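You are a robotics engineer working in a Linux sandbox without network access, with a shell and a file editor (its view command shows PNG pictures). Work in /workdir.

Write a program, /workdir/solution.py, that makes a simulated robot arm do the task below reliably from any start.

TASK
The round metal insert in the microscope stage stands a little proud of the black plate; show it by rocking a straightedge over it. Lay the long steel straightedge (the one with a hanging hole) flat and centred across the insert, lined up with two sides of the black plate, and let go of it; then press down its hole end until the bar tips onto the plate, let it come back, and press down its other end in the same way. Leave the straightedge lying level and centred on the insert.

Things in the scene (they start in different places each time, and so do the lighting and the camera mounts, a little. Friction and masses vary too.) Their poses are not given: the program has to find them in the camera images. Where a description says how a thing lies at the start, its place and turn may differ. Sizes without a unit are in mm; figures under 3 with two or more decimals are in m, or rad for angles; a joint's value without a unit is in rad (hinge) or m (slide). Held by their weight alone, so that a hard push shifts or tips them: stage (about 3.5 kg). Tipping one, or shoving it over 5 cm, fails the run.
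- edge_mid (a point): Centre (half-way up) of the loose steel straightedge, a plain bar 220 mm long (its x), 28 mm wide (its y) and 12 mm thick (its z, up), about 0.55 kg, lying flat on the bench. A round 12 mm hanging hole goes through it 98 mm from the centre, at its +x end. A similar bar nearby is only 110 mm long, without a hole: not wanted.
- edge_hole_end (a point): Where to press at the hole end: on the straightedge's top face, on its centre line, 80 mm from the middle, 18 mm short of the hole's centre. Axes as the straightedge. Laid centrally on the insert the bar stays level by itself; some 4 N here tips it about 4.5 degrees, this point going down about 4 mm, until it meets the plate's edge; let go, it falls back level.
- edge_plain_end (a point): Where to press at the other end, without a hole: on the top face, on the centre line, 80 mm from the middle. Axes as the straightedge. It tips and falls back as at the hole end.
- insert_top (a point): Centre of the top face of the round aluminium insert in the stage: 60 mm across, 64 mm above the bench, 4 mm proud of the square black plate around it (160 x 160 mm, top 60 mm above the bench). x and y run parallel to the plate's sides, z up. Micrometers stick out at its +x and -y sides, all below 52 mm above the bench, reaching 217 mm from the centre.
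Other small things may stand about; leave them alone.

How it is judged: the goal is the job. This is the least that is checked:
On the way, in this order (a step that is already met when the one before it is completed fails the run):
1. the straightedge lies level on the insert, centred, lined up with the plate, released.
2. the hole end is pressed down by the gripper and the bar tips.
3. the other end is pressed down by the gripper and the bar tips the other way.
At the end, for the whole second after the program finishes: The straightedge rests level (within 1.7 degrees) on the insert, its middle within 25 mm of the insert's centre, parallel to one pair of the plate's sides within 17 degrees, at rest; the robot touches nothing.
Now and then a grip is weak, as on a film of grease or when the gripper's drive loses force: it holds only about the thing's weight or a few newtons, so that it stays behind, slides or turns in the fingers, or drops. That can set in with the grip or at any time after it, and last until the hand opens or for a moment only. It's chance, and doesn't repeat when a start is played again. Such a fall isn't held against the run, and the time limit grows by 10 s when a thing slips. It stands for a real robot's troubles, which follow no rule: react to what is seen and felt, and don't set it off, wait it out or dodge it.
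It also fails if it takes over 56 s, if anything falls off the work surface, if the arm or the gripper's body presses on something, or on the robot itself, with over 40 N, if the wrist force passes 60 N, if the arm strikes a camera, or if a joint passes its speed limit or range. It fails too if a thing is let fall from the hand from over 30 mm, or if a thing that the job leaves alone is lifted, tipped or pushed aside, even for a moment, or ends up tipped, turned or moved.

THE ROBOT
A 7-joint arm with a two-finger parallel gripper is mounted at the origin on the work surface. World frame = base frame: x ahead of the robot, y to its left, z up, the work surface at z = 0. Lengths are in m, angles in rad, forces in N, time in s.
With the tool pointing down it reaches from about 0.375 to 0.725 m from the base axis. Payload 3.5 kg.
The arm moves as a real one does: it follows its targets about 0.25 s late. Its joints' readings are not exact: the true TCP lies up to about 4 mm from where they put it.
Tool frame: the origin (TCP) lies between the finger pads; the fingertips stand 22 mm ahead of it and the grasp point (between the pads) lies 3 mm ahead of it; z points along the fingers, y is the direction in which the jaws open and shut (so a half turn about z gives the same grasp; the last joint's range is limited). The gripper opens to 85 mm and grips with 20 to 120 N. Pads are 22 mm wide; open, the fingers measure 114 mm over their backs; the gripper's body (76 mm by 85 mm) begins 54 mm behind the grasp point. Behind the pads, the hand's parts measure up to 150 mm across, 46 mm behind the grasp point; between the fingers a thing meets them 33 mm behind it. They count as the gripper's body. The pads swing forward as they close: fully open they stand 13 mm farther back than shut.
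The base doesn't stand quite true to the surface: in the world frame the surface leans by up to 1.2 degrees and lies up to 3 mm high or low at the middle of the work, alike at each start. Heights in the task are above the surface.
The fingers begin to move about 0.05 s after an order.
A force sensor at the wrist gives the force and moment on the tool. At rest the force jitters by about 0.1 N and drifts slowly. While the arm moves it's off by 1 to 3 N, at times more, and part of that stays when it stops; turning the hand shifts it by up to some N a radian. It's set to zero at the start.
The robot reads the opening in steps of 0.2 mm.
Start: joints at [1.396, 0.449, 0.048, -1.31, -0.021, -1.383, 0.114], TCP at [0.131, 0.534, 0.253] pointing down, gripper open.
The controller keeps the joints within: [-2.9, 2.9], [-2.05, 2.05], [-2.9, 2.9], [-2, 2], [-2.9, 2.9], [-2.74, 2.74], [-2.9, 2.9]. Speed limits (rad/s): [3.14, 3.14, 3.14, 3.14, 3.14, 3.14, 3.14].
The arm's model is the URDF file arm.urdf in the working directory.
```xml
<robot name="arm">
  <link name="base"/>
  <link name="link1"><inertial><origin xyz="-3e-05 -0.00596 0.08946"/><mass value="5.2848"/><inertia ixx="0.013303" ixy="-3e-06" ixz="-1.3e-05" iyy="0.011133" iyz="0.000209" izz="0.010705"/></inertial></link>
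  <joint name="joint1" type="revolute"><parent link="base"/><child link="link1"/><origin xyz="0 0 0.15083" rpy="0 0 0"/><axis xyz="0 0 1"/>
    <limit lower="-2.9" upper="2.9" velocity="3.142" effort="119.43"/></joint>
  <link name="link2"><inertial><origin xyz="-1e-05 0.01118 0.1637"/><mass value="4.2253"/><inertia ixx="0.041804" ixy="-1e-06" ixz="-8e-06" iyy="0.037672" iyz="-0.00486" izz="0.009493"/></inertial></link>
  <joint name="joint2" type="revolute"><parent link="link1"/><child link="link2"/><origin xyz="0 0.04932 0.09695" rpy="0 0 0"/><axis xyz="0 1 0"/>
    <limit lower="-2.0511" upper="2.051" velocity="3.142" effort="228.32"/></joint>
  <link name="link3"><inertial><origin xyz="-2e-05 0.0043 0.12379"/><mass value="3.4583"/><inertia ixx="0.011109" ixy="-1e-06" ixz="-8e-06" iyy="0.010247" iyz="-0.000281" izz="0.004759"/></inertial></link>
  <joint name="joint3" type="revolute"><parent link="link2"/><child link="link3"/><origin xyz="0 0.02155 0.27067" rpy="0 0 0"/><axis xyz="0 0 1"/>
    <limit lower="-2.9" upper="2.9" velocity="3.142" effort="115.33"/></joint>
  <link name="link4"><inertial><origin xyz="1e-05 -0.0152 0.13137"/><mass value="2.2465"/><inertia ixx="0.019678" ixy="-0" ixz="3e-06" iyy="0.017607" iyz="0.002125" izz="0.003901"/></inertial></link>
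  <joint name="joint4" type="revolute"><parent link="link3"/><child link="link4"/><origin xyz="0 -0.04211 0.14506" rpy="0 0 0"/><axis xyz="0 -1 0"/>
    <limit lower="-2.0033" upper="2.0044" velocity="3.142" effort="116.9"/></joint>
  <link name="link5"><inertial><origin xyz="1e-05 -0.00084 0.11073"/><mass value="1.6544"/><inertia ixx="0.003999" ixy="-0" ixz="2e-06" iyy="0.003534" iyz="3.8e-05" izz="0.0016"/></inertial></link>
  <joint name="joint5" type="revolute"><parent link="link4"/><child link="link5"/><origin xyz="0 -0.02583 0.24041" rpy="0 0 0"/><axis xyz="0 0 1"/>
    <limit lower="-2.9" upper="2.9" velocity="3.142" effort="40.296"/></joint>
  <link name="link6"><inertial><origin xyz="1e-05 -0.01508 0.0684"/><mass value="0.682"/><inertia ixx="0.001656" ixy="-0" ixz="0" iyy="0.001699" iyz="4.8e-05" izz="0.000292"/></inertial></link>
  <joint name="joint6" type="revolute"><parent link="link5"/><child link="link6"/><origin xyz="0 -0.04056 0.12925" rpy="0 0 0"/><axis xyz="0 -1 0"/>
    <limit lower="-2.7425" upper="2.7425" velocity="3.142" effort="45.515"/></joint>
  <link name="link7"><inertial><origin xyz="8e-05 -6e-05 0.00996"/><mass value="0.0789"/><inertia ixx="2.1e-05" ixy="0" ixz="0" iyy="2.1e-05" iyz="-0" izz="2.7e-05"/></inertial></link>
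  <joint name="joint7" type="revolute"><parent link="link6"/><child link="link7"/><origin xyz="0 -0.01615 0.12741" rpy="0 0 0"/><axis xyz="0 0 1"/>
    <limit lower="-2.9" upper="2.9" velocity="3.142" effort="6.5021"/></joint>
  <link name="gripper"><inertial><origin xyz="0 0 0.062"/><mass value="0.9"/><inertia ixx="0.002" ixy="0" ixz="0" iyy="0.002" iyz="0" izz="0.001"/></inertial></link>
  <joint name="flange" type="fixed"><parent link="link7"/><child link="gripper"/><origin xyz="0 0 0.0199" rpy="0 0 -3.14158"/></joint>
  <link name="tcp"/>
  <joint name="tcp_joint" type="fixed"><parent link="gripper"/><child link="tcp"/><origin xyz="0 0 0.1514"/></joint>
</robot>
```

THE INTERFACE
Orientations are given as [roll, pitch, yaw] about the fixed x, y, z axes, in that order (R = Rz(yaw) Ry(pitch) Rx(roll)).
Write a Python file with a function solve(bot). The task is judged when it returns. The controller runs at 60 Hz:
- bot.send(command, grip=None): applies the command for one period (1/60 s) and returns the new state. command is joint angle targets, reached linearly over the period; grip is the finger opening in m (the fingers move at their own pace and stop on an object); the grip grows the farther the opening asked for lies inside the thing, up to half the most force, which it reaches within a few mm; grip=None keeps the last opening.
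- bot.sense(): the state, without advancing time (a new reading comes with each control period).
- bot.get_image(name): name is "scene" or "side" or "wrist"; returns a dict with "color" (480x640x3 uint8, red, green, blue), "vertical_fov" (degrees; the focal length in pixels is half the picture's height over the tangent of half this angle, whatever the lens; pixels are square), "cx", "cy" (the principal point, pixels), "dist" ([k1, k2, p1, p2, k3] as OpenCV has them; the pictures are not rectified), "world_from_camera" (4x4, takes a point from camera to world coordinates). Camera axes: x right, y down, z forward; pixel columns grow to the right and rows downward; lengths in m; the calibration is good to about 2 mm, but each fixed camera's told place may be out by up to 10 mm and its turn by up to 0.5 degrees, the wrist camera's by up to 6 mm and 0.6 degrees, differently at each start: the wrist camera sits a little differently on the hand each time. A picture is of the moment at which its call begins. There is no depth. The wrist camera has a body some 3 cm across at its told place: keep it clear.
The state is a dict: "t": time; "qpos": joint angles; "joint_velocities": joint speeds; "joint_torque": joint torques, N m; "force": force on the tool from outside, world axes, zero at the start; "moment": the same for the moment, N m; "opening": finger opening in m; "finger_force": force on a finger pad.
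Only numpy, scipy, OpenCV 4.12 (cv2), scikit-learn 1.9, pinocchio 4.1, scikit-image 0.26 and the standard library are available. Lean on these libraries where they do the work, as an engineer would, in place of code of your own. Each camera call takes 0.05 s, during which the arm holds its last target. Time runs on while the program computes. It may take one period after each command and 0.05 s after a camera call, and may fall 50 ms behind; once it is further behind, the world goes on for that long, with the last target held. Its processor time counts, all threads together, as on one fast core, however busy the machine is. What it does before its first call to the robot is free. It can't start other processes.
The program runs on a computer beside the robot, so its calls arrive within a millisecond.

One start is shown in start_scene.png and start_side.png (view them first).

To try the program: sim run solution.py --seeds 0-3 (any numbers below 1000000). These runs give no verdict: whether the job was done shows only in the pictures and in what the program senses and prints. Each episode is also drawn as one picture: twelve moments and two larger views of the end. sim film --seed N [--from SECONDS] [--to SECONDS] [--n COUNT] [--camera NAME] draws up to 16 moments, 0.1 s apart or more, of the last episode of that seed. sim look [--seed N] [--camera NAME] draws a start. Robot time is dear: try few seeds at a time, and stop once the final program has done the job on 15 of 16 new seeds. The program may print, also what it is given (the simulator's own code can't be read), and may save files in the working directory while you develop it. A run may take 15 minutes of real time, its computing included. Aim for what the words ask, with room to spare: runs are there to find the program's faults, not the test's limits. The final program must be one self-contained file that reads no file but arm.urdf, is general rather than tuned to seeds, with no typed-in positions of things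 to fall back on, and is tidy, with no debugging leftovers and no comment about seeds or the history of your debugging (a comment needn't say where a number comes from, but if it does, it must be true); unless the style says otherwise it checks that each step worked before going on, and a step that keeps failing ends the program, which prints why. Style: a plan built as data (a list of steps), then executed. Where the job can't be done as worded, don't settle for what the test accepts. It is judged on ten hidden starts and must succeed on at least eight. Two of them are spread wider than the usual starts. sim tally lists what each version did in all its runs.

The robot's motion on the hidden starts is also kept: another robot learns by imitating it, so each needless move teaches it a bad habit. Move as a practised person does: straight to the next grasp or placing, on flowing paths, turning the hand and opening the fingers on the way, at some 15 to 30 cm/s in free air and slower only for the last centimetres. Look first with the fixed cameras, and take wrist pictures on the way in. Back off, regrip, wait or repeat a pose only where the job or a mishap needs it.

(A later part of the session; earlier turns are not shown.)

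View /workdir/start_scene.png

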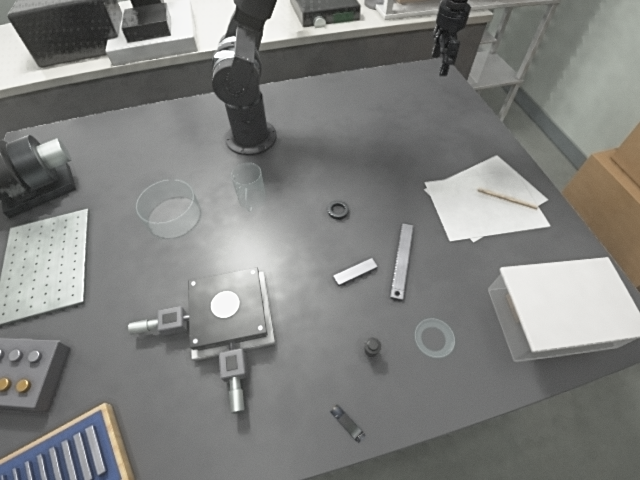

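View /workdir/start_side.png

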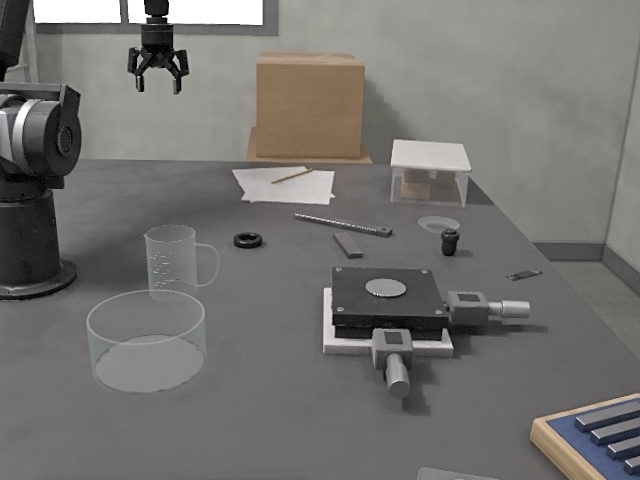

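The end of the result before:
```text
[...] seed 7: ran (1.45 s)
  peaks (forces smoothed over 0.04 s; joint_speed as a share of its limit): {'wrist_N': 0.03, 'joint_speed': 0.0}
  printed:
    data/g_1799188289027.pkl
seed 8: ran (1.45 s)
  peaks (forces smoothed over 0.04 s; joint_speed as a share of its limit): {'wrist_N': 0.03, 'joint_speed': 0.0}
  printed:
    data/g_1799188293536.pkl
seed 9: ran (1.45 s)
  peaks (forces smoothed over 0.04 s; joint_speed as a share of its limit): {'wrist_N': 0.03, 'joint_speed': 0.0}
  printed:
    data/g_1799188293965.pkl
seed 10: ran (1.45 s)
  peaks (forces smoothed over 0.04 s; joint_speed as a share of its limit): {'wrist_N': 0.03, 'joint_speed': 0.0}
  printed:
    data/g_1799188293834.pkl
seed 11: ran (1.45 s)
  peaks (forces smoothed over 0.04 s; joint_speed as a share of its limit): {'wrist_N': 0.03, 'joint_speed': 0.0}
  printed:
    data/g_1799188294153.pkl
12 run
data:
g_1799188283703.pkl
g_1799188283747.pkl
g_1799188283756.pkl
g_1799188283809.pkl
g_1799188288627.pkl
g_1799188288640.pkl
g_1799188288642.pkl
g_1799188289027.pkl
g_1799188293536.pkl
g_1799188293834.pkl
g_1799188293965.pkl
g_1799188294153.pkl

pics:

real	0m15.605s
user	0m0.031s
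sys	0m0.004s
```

```bash
cd /workdir/data; i=0; for k in 283756 283809 283747 283703 288640 288642 288627 289027 293536 293965 293834 294153; do mv g_1799188$k.pkl s$i.pkl; i=$((i+1)); done; cd ..; cat > mont.py <<'E'
import pickle,numpy as np,cv2
np.set_printoptions(precision=4,suppress=True)
D=[pickle.load(open(f'data/s{i}.pkl','rb')) for i in range(12)]
for n in ("scene","side","wrist"):
    for d in D[:2]: print(n,{k:v for k,v in d[n].items() if k!='color'})
    im=[d[n]['color'][...,::-1] for d in D]
    cv2.imwrite(f'pics/m_{n}.png',np.vstack([np.hstack(im[i:i+3]) for i in range(0,12,3)]))
print(D[0]['s'],D[1]['s'])
E
python3 mont.py
```

View /workdir/pics/m_scene.png

View /workdir/pics/m_side.png

View /workdir/pics/m_wrist.png

```text
scene {'vertical_fov': 67.58924736300189, 'cx': 321.22996209251403, 'cy': 240.45171653759266, 'dist': array([-0.0634,  0.    ,  0.    ,  0.    ,  0.    ]), 'world_from_camera': array([[ 0.2451,  0.8219, -0.5143,  0.9354],
       [ 0.9694, -0.2008,  0.141 , -0.0191],
       [ 0.0126, -0.5331, -0.846 ,  0.8015],
       [ 0.    ,  0.    ,  0.    ,  1.    ]])}
scene {'vertical_fov': 67.58924736300189, 'cx': 321.22996209251403, 'cy': 240.45171653759266, 'dist': array([-0.0634,  0.    ,  0.    ,  0.    ,  0.    ]), 'world_from_camera': array([[ 0.3005,  0.7941, -0.5282,  0.9403],
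       [ 0.9536, -0.2414,  0.1797, -0.0392],
       [ 0.0152, -0.5578, -0.8299,  0.7593],
       [ 0.    ,  0.    ,  0.    ,  1.    ]])}
side {'vertical_fov': 41.45552056375801, 'cx': 314.70390380498037, 'cy': 223.82253525936082, 'dist': array([-0.1052,  0.    ,  0.    ,  0.    ,  0.    ]), 'world_from_camera': array([[ 0.9987, -0.0018,  0.0518,  0.4484],
       [-0.0495, -0.3346,  0.9411, -0.9845],
       [ 0.0157, -0.9424, -0.3342,  0.4548],
       [ 0.    ,  0.    ,  0.    ,  1.    ]])}
side {'vertical_fov': 41.45552056375801, 'cx': 314.70390380498037, 'cy': 223.82253525936082, 'dist': array([-0.1052,  0.    ,  0.    ,  0.    ,  0.    ]), 'world_from_camera': array([[ 0.9979, -0.039 ,  0.0521,  0.4479],
       [-0.0625, -0.3486,  0.9352, -0.9707],
       [-0.0183, -0.9365, -0.3503,  0.4697],
       [ 0.    ,  0.    ,  0.    ,  1.    ]])}
wrist {'vertical_fov': 63.78674618833251, 'cx': 314.1394212626886, 'cy': 240.90435257108868, 'dist': array([-0.0433,  0.    ,  0.    ,  0.    ,  0.    ]), 'world_from_camera': array([[ 0.9706, -0.2267, -0.0804,  0.1687],
       [-0.2405, -0.9216, -0.3045,  0.6088],
       [-0.0051,  0.3149, -0.9491,  0.3727],
       [ 0.    ,  0.    ,  0.    ,  1.    ]])}
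wrist {'vertical_fov': 63.78674618833251, 'cx': 314.1394212626886, 'cy': 240.90435257108868, 'dist': array([-0.0433,  0.    ,  0.    ,  0.    ,  0.    ]), 'world_from_camera': array([[ 0.9706, -0.2267, -0.0804,  0.1687],
       [-0.2405, -0.9216, -0.3045,  0.6088],
       [-0.0051,  0.3149, -0.9491,  0.3727],
       [ 0.    ,  0.    ,  0.    ,  1.    ]])}
{'t': 0.15, 'qpos': array([ 1.3944,  0.4489,  0.0505, -1.3099, -0.0176, -1.3808,  0.1144]), 'joint_velocities': array([ 0.0002,  0.0002, -0.0003,  0.0003,  0.0011, -0.0005, -0.    ]), 'joint_torque': array([  0.1911, -40.5923,  -2.138 ,  17.6635,  -1.2354,   0.005 ,
        -0.0326]), 'force': array([ 0.025 ,  0.0395, -0.0243]), 'moment': array([ 0.0013, -0.0048, -0.0012]), 'finger_force': 0.0, 'opening': 0.08536200000000001} {'t': 0.15, 'qpos': array([ 1.3944,  0.4489,  0.0505, -1.3099, -0.0176, -1.3808,  0.1144]), 'joint_velocities': array([-0.0005,  0.    , -0.0003, -0.0006,  0.    , -0.001 ,  0.0001]), 'joint_torque': array([  0.1397, -40.591 ,  -2.1179,  17.6862,  -1.2162,   0.0216,
        -0.0031]), 'force': array([0.0008, 0.0261, 0.0151]), 'moment': array([-0.0001, -0.0019, -0.0033]), 'finger_force': 0.0, 'opening': 0.08536200000000001}
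```

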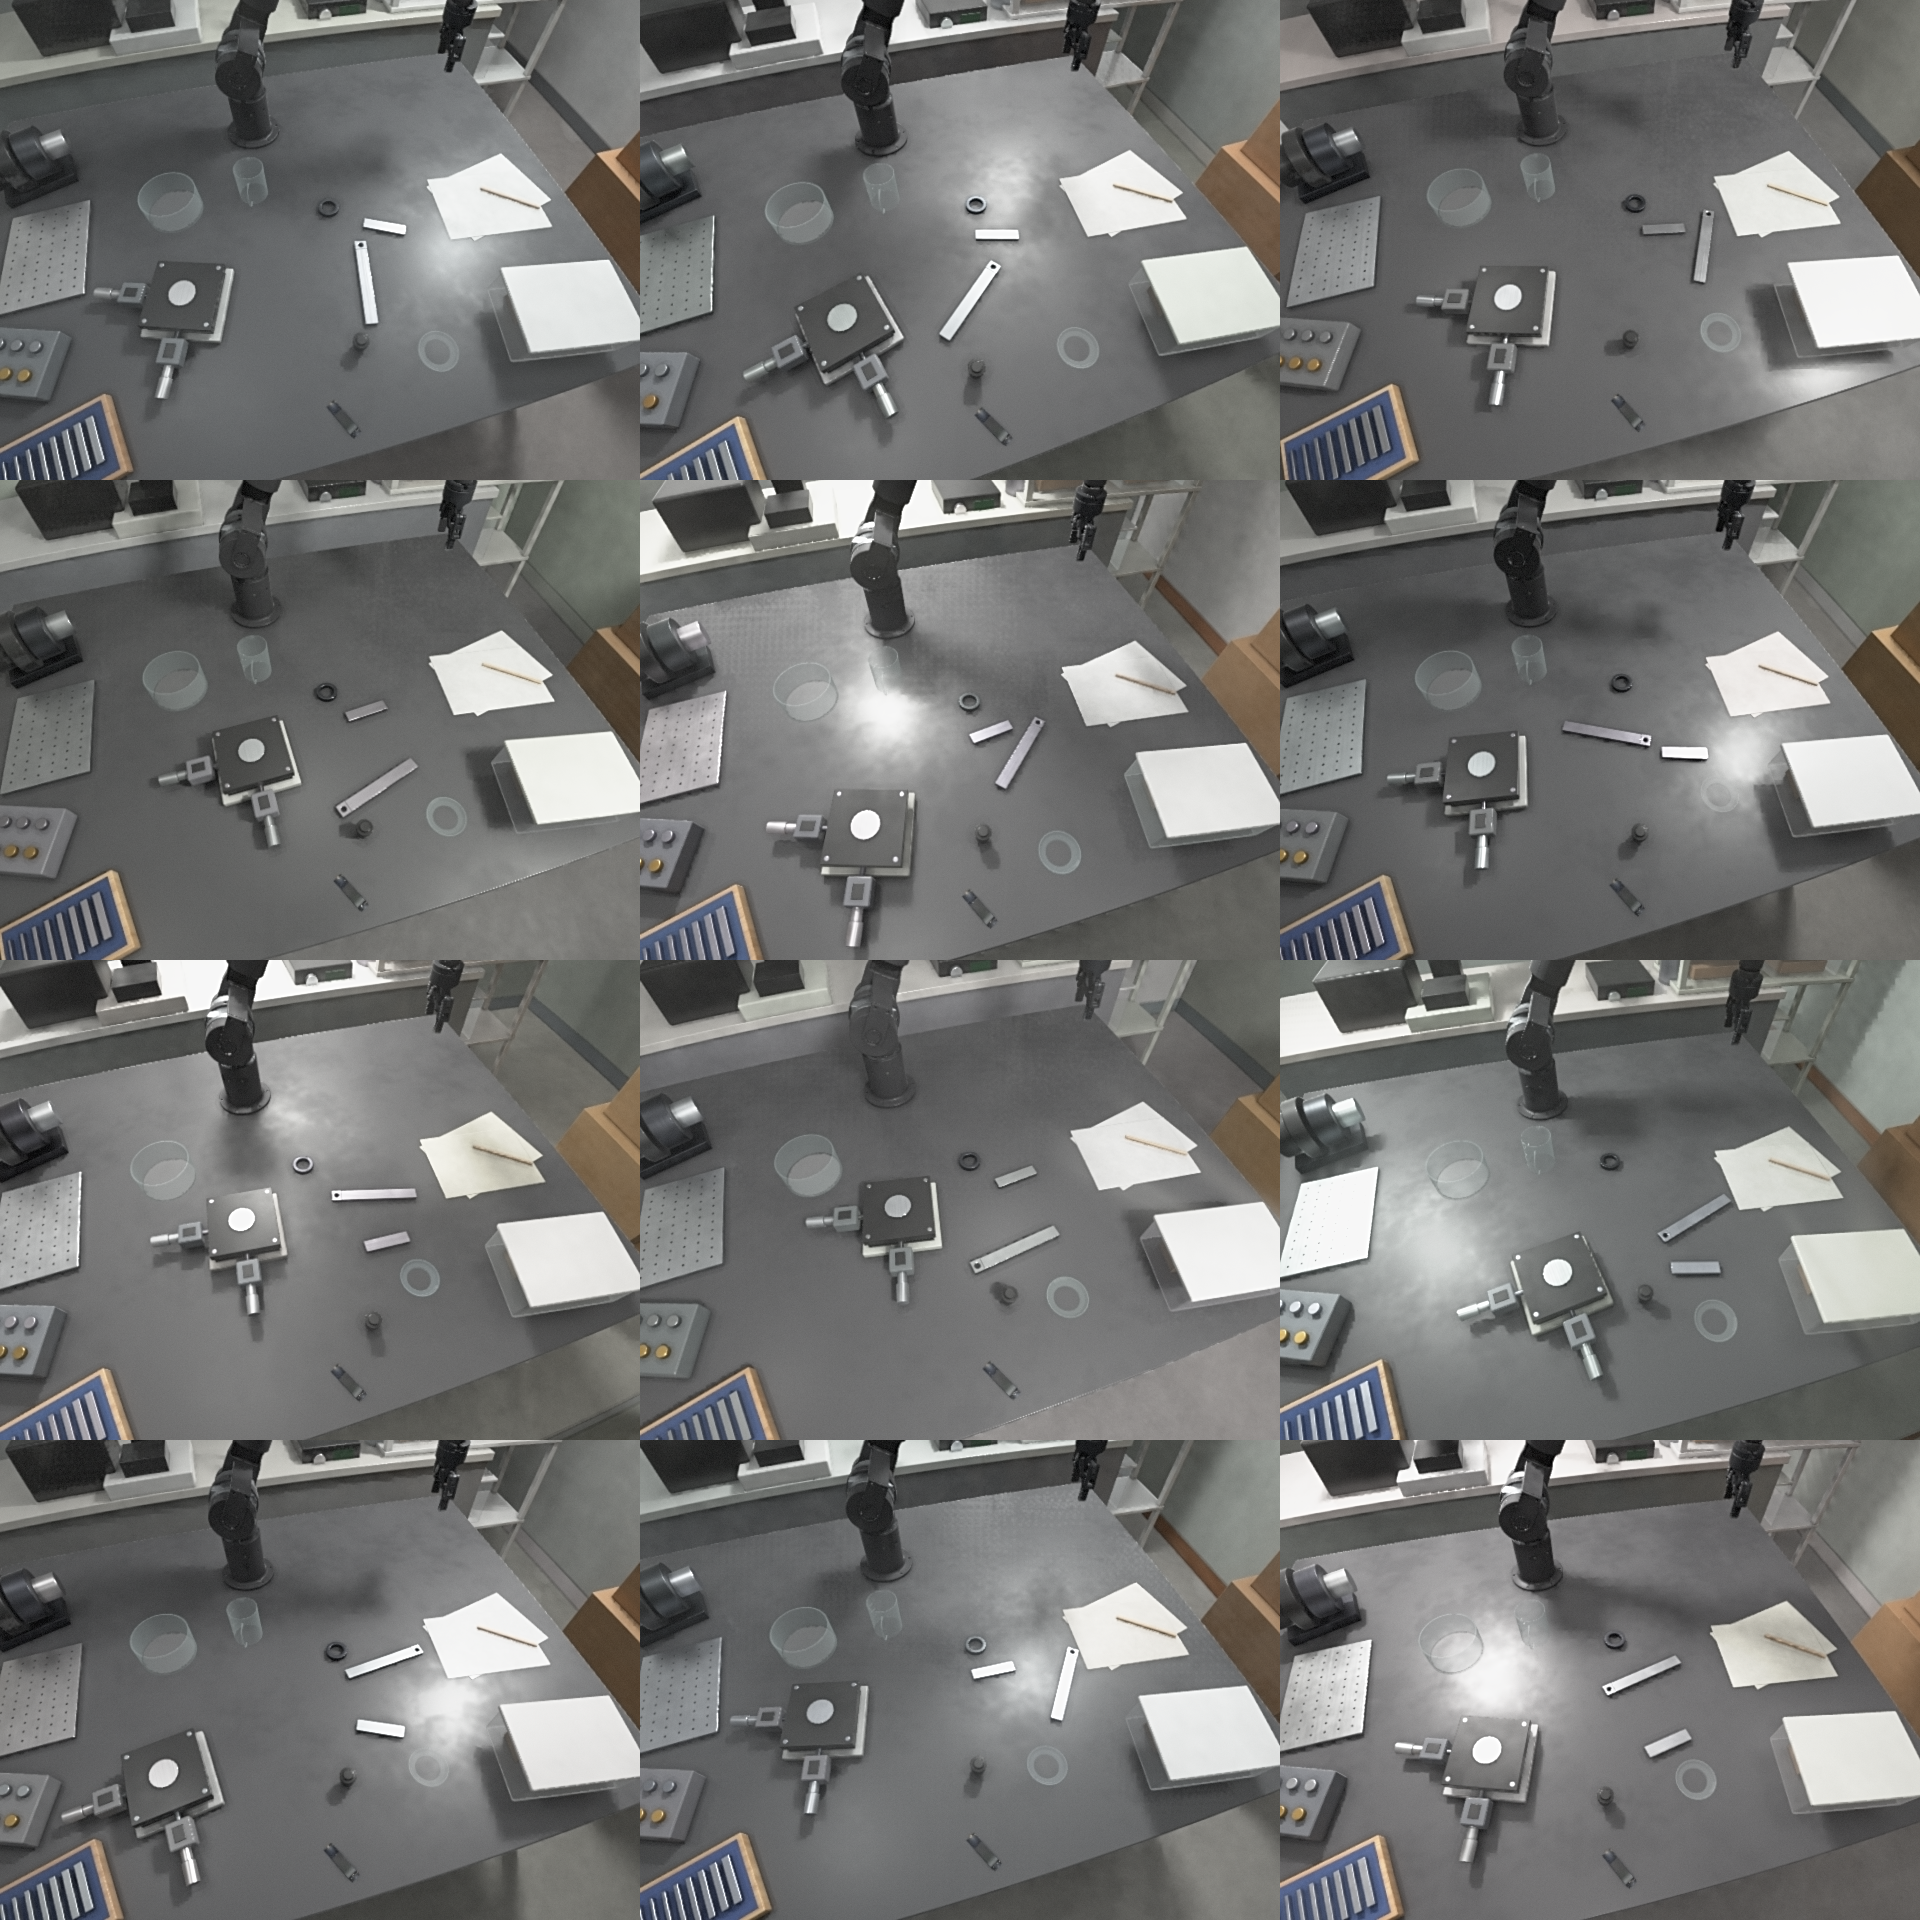

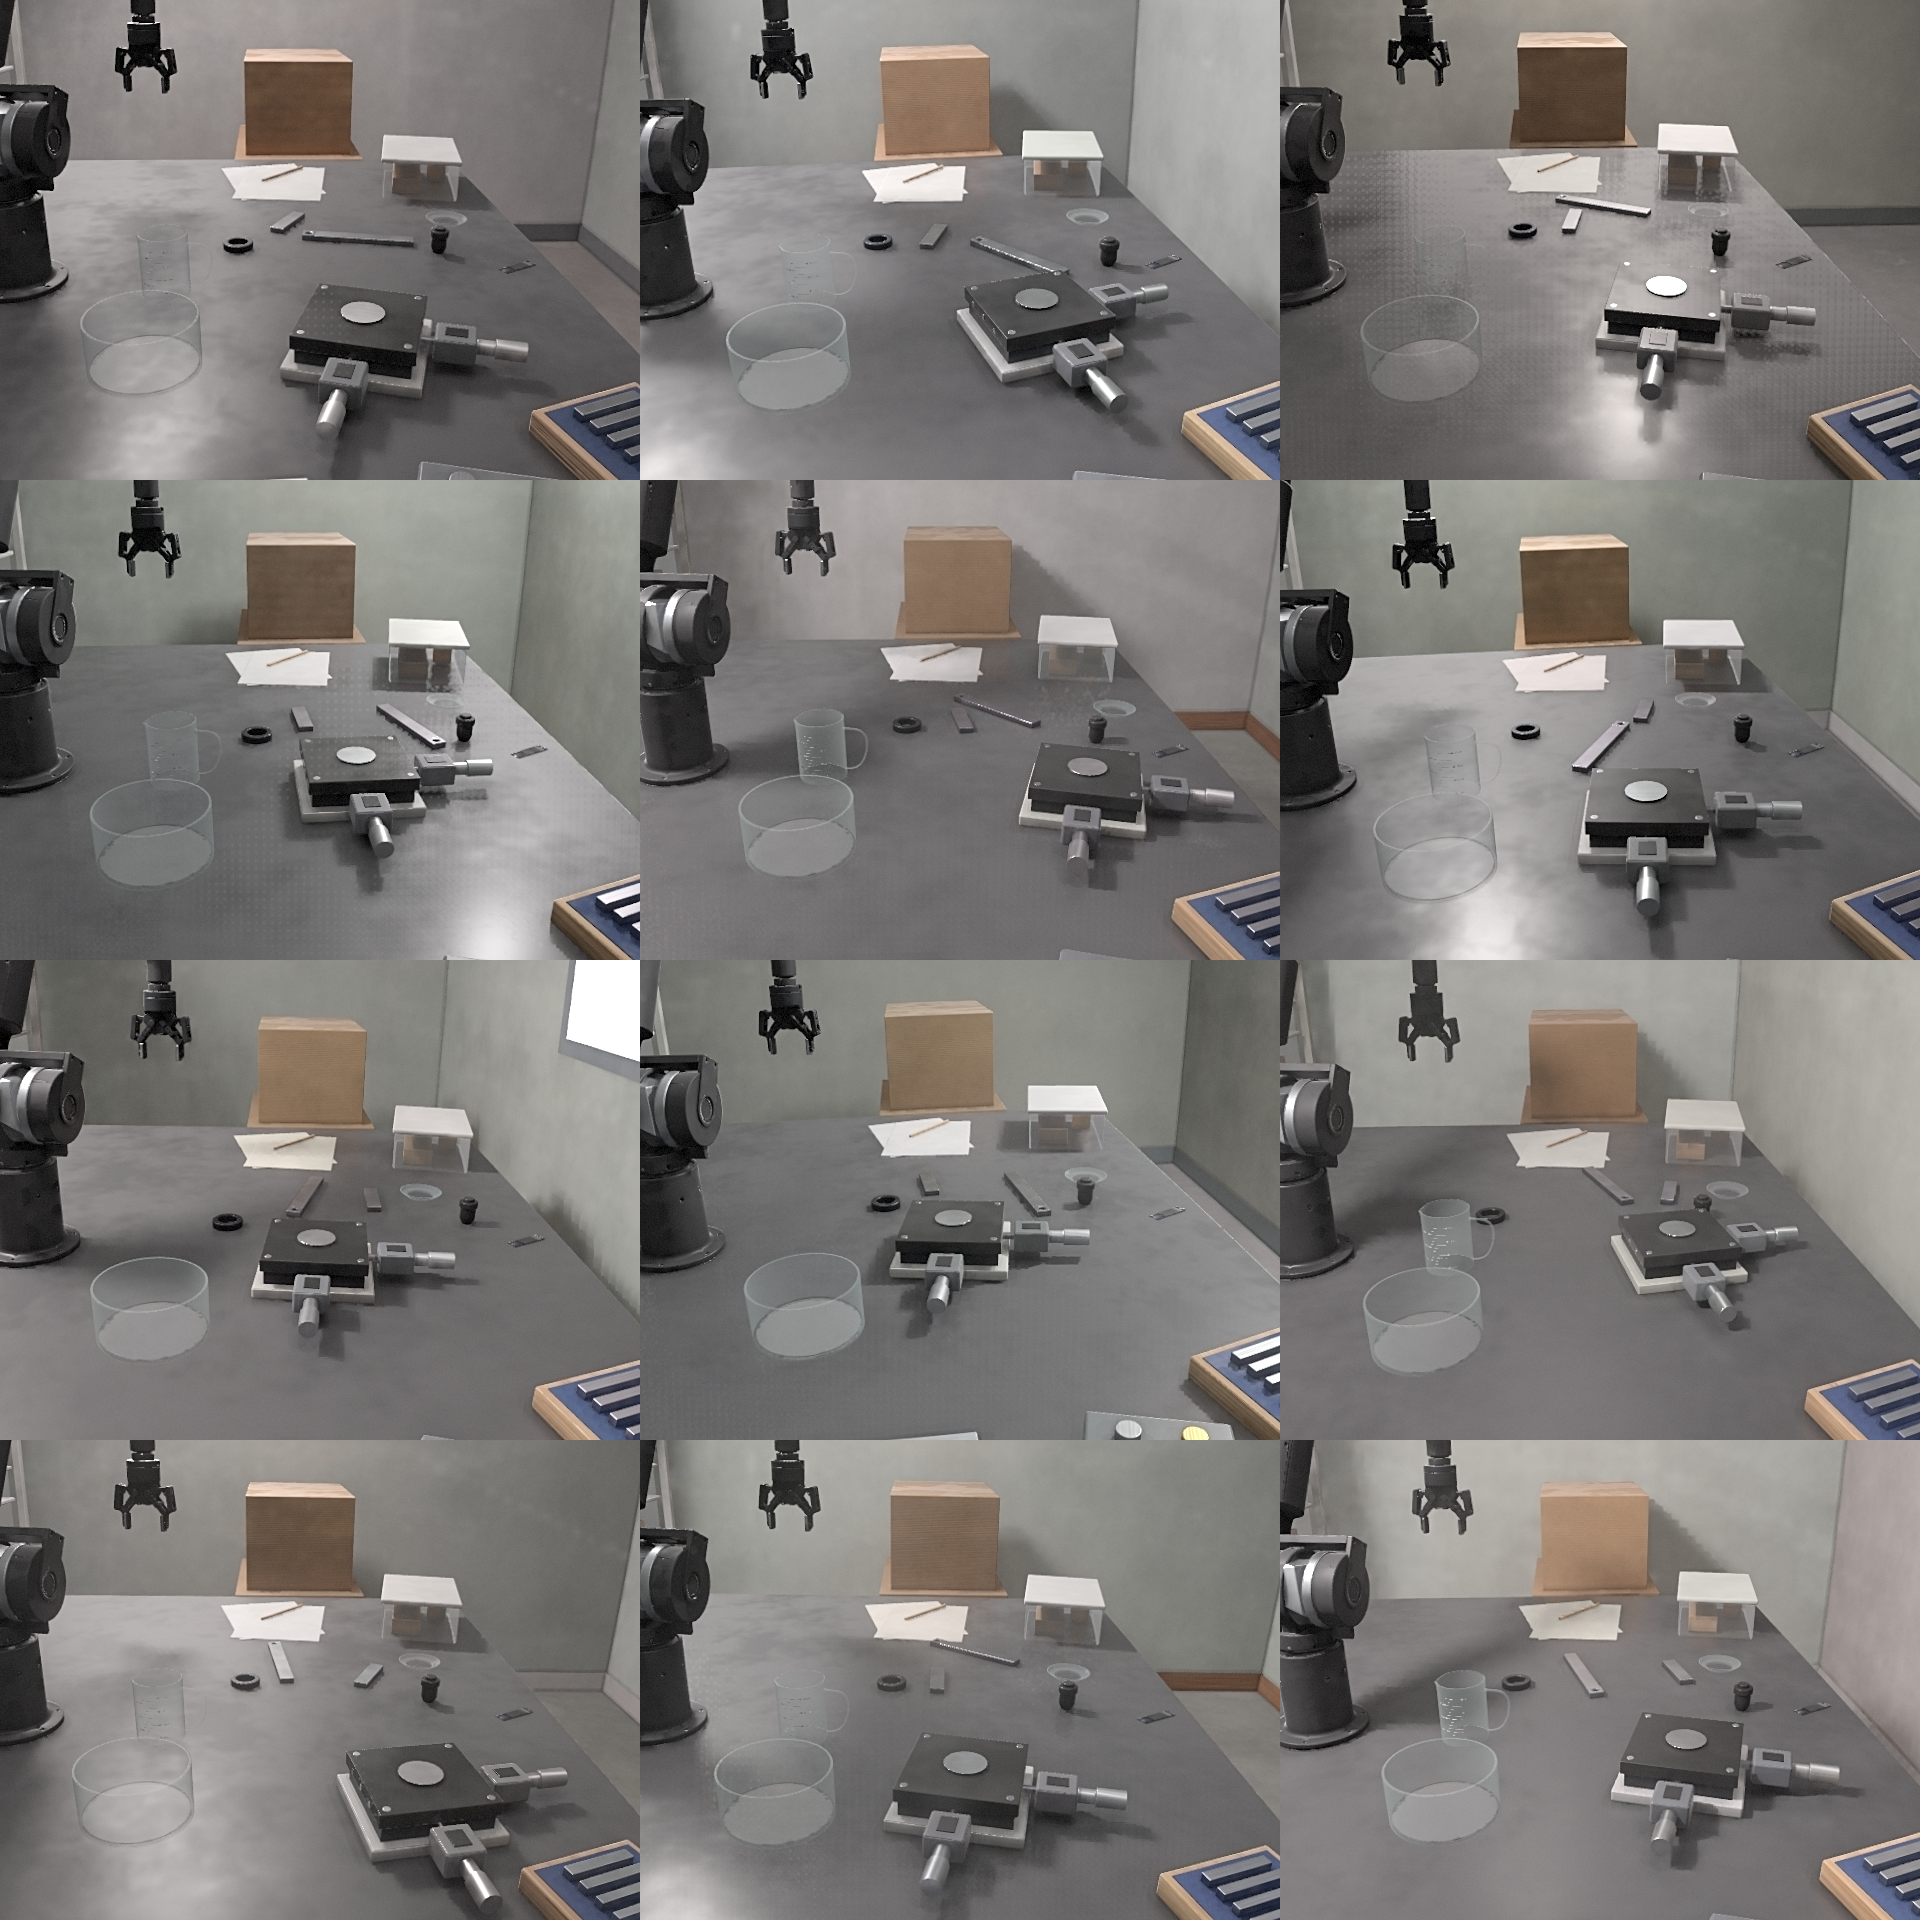

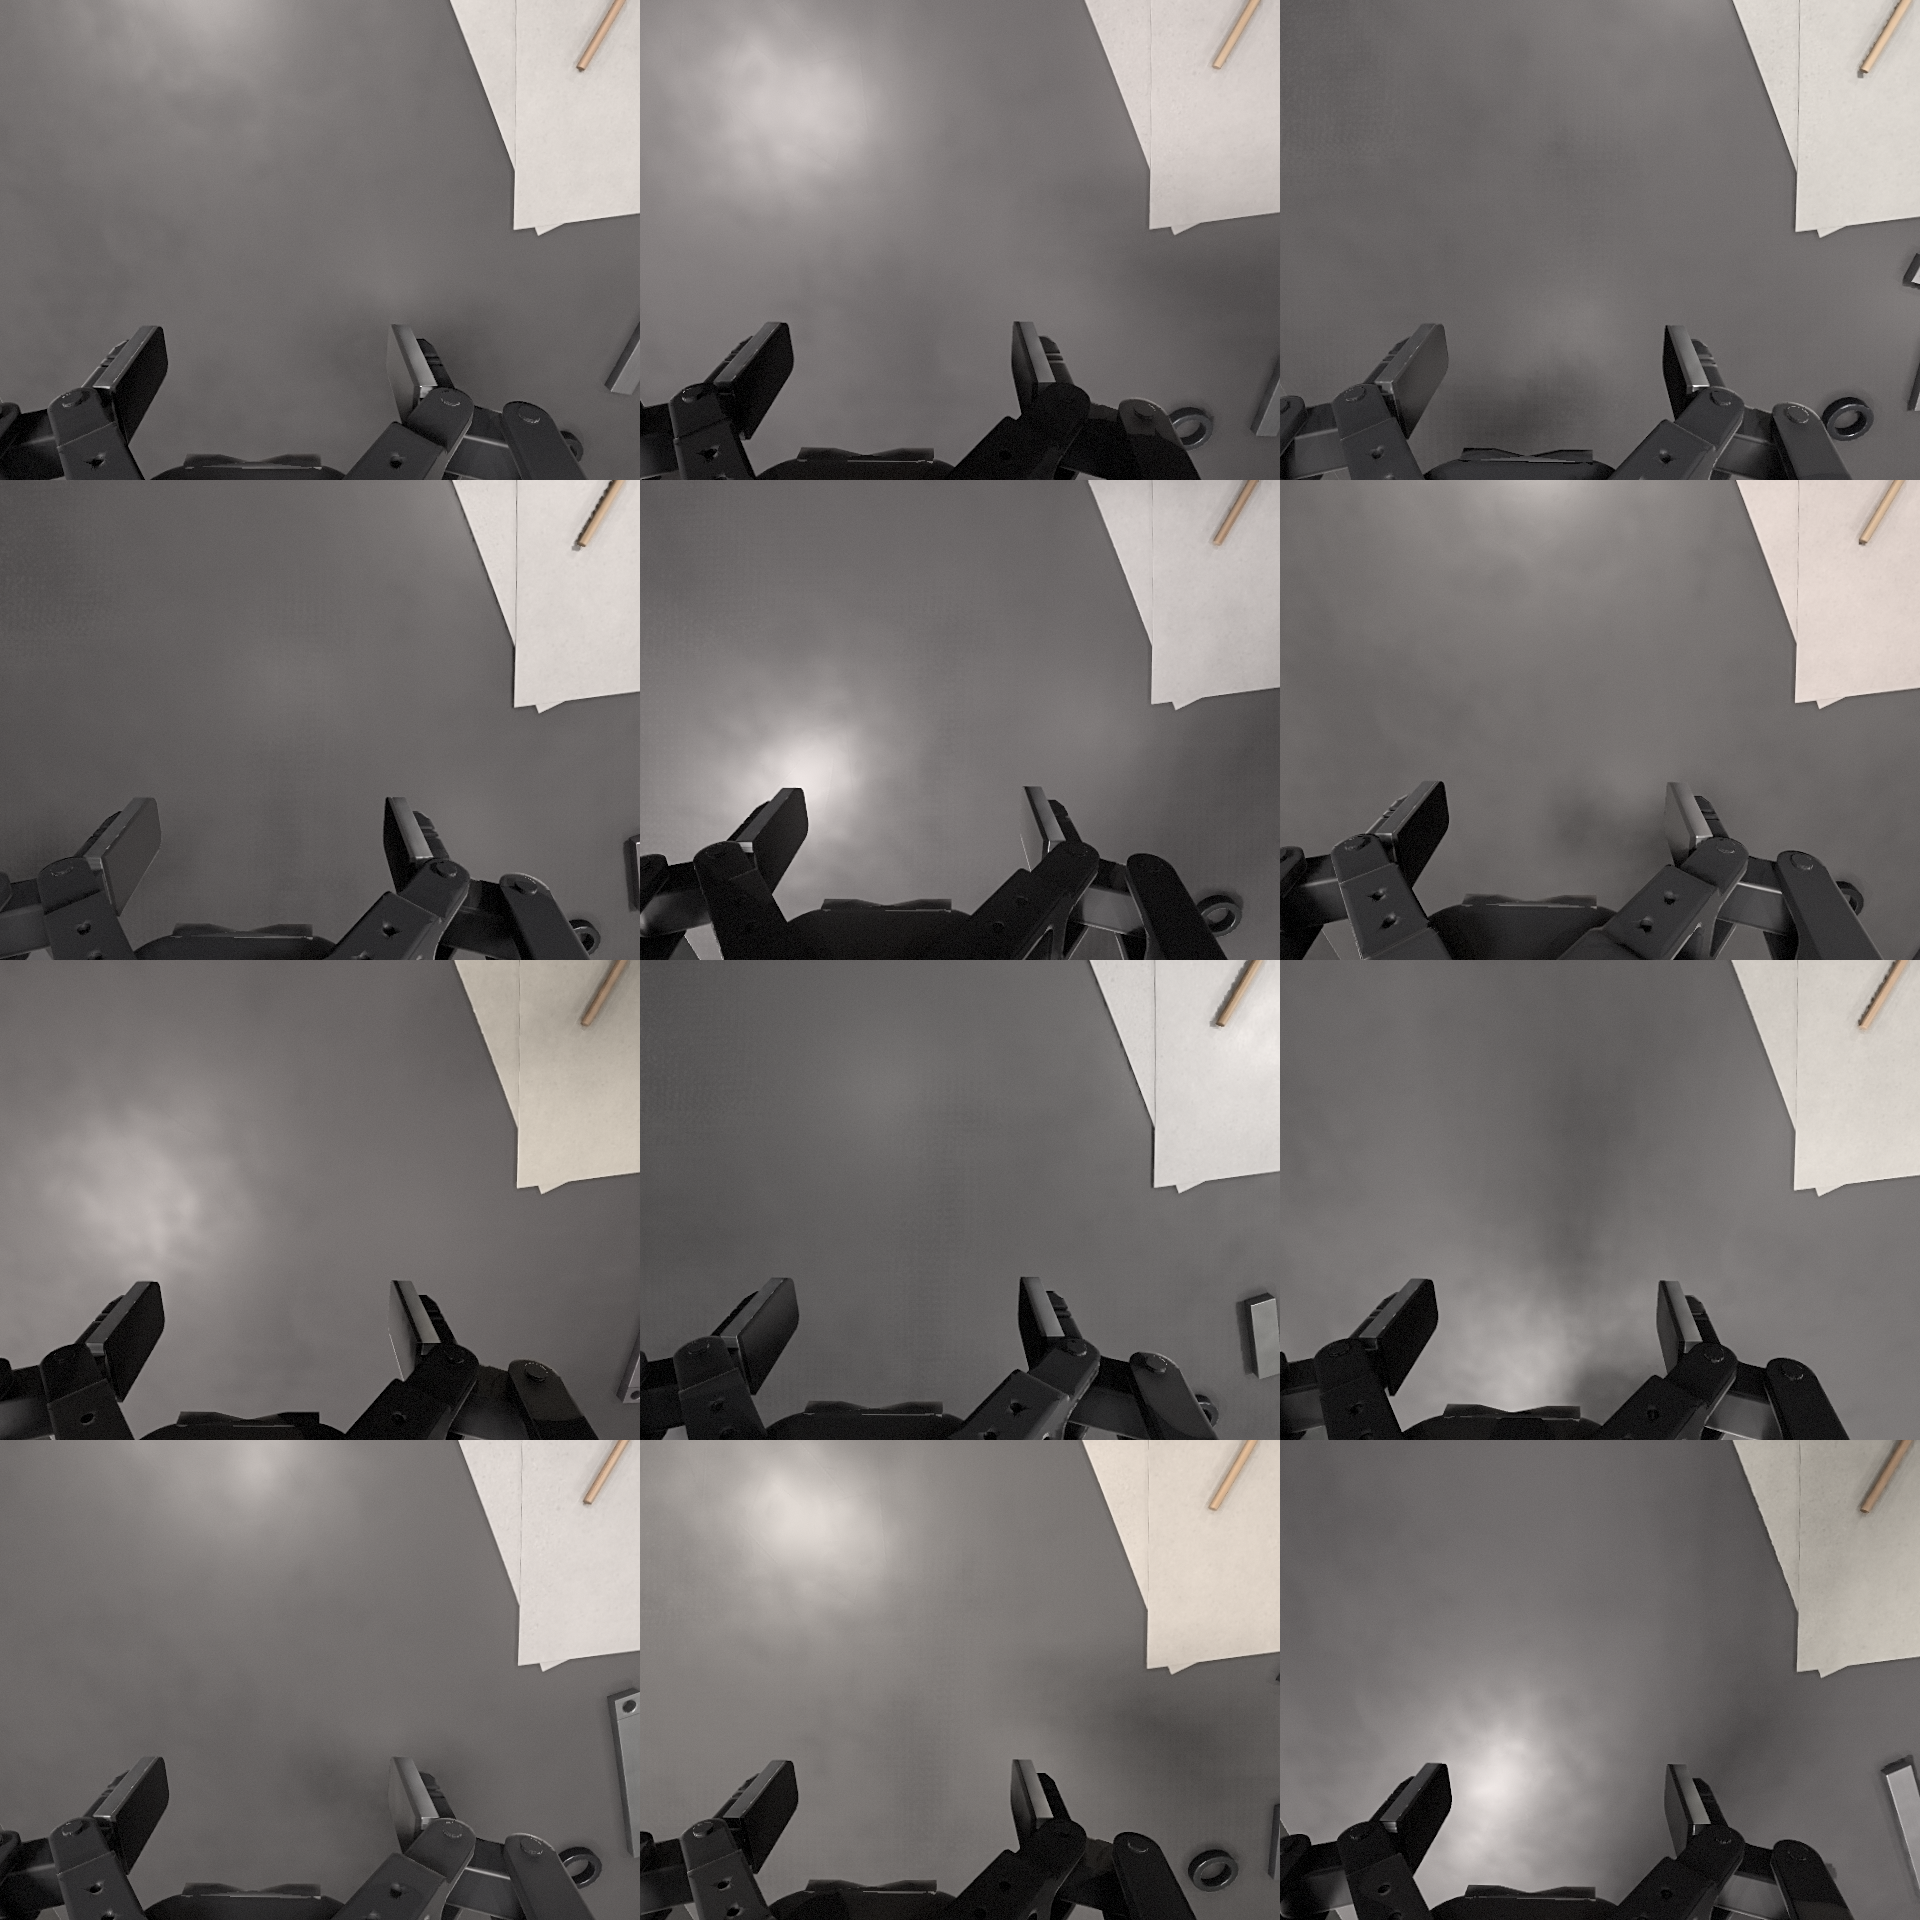

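```bash
cd /workdir; cat > t1.py <<'E'
import pickle,numpy as np,cv2,pinocchio as pin
np.set_printoptions(precision=4,suppress=True)
D=[pickle.load(open(f'data/s{i}.pkl','rb')) for i in range(12)]
m=pin.buildModelFromUrdf('arm.urdf');d=m.createData()
for e in D: print(e['s']['qpos'])
pin.framesForwardKinematics(m,d,D[0]['s']['qpos']);T=d.oMf[m.getFrameId('tcp')].homogeneous
print(T);print(np.linalg.inv(T)@D[0]['wrist']['world_from_camera'])
def proj(v,P):
    T=v['world_from_camera'];c=(P-T[:3,3])@T[:3,:3];n=c[...,:2]/c[...,2:];f=240/np.tan(np.radians(v['vertical_fov'])/2)
    return n*(1+v['dist'][0]*(n**2).sum(-1,keepdims=True))*f+[v['cx'],v['cy']]
X,Y=np.meshgrid(np.arange(.1,.9,.002),np.arange(-.5,.6,.002),indexing='ij')
im=[]
for e in D:
    uv=proj(e['scene'],np.dstack([X,Y,X*0+.012])).astype('f4')
    im.append(cv2.remap(e['scene']['color'][...,::-1].copy(),uv,None,cv2.INTER_LINEAR))
cv2.imwrite(f'pics/a.png',np.vstack([np.hstack(im[i:i+3]) for i in range(0,12,3)]))
cv2.imwrite('pics/b.png',np.vstack([cv2.resize(D[i]['wrist']['color'][280:,:,::-1],None,fx=2.5,fy=2.5,interpolation=cv2.INTER_CUBIC) for i in (0,3,5)]))
E
python3 t1.py
```

View /workdir/pics/a.png

View /workdir/pics/b.png

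```text
[ 1.3944  0.4489  0.0505 -1.3099 -0.0176 -1.3808  0.1144]
[ 1.3944  0.4489  0.0505 -1.3099 -0.0176 -1.3808  0.1144]
[ 1.3944  0.4489  0.0505 -1.3099 -0.0176 -1.3808  0.1144]
[ 1.3944  0.4489  0.0505 -1.3099 -0.0176 -1.3808  0.1144]
[ 1.3944  0.4489  0.0505 -1.3099 -0.0176 -1.3808  0.1144]
[ 1.3944  0.4489  0.0505 -1.3099 -0.0176 -1.3808  0.1144]
[ 1.3944  0.4489  0.0505 -1.3099 -0.0176 -1.3808  0.1144]
[ 1.3944  0.4489  0.0505 -1.3099 -0.0176 -1.3808  0.1144]
[ 1.3944  0.4489  0.0505 -1.3099 -0.0176 -1.3808  0.1144]
[ 1.3944  0.4489  0.0505 -1.3099 -0.0176 -1.3808  0.1144]
[ 1.3944  0.4489  0.0505 -1.3099 -0.0176 -1.3808  0.1144]
[ 1.3944  0.4489  0.0505 -1.3099 -0.0176 -1.3808  0.1144]
[[ 0.2397  0.9708 -0.0042  0.1301]
 [ 0.9708 -0.2397  0.003   0.5351]
 [ 0.0019 -0.0048 -1.      0.253 ]
 [ 0.      0.      0.      1.    ]]
[[-0.0009 -0.9485 -0.3168  0.081 ]
 [ 1.     -0.0008 -0.0005  0.0192]
 [ 0.0002 -0.3168  0.9485 -0.1197]
 [ 0.      0.      0.      1.    ]]
```

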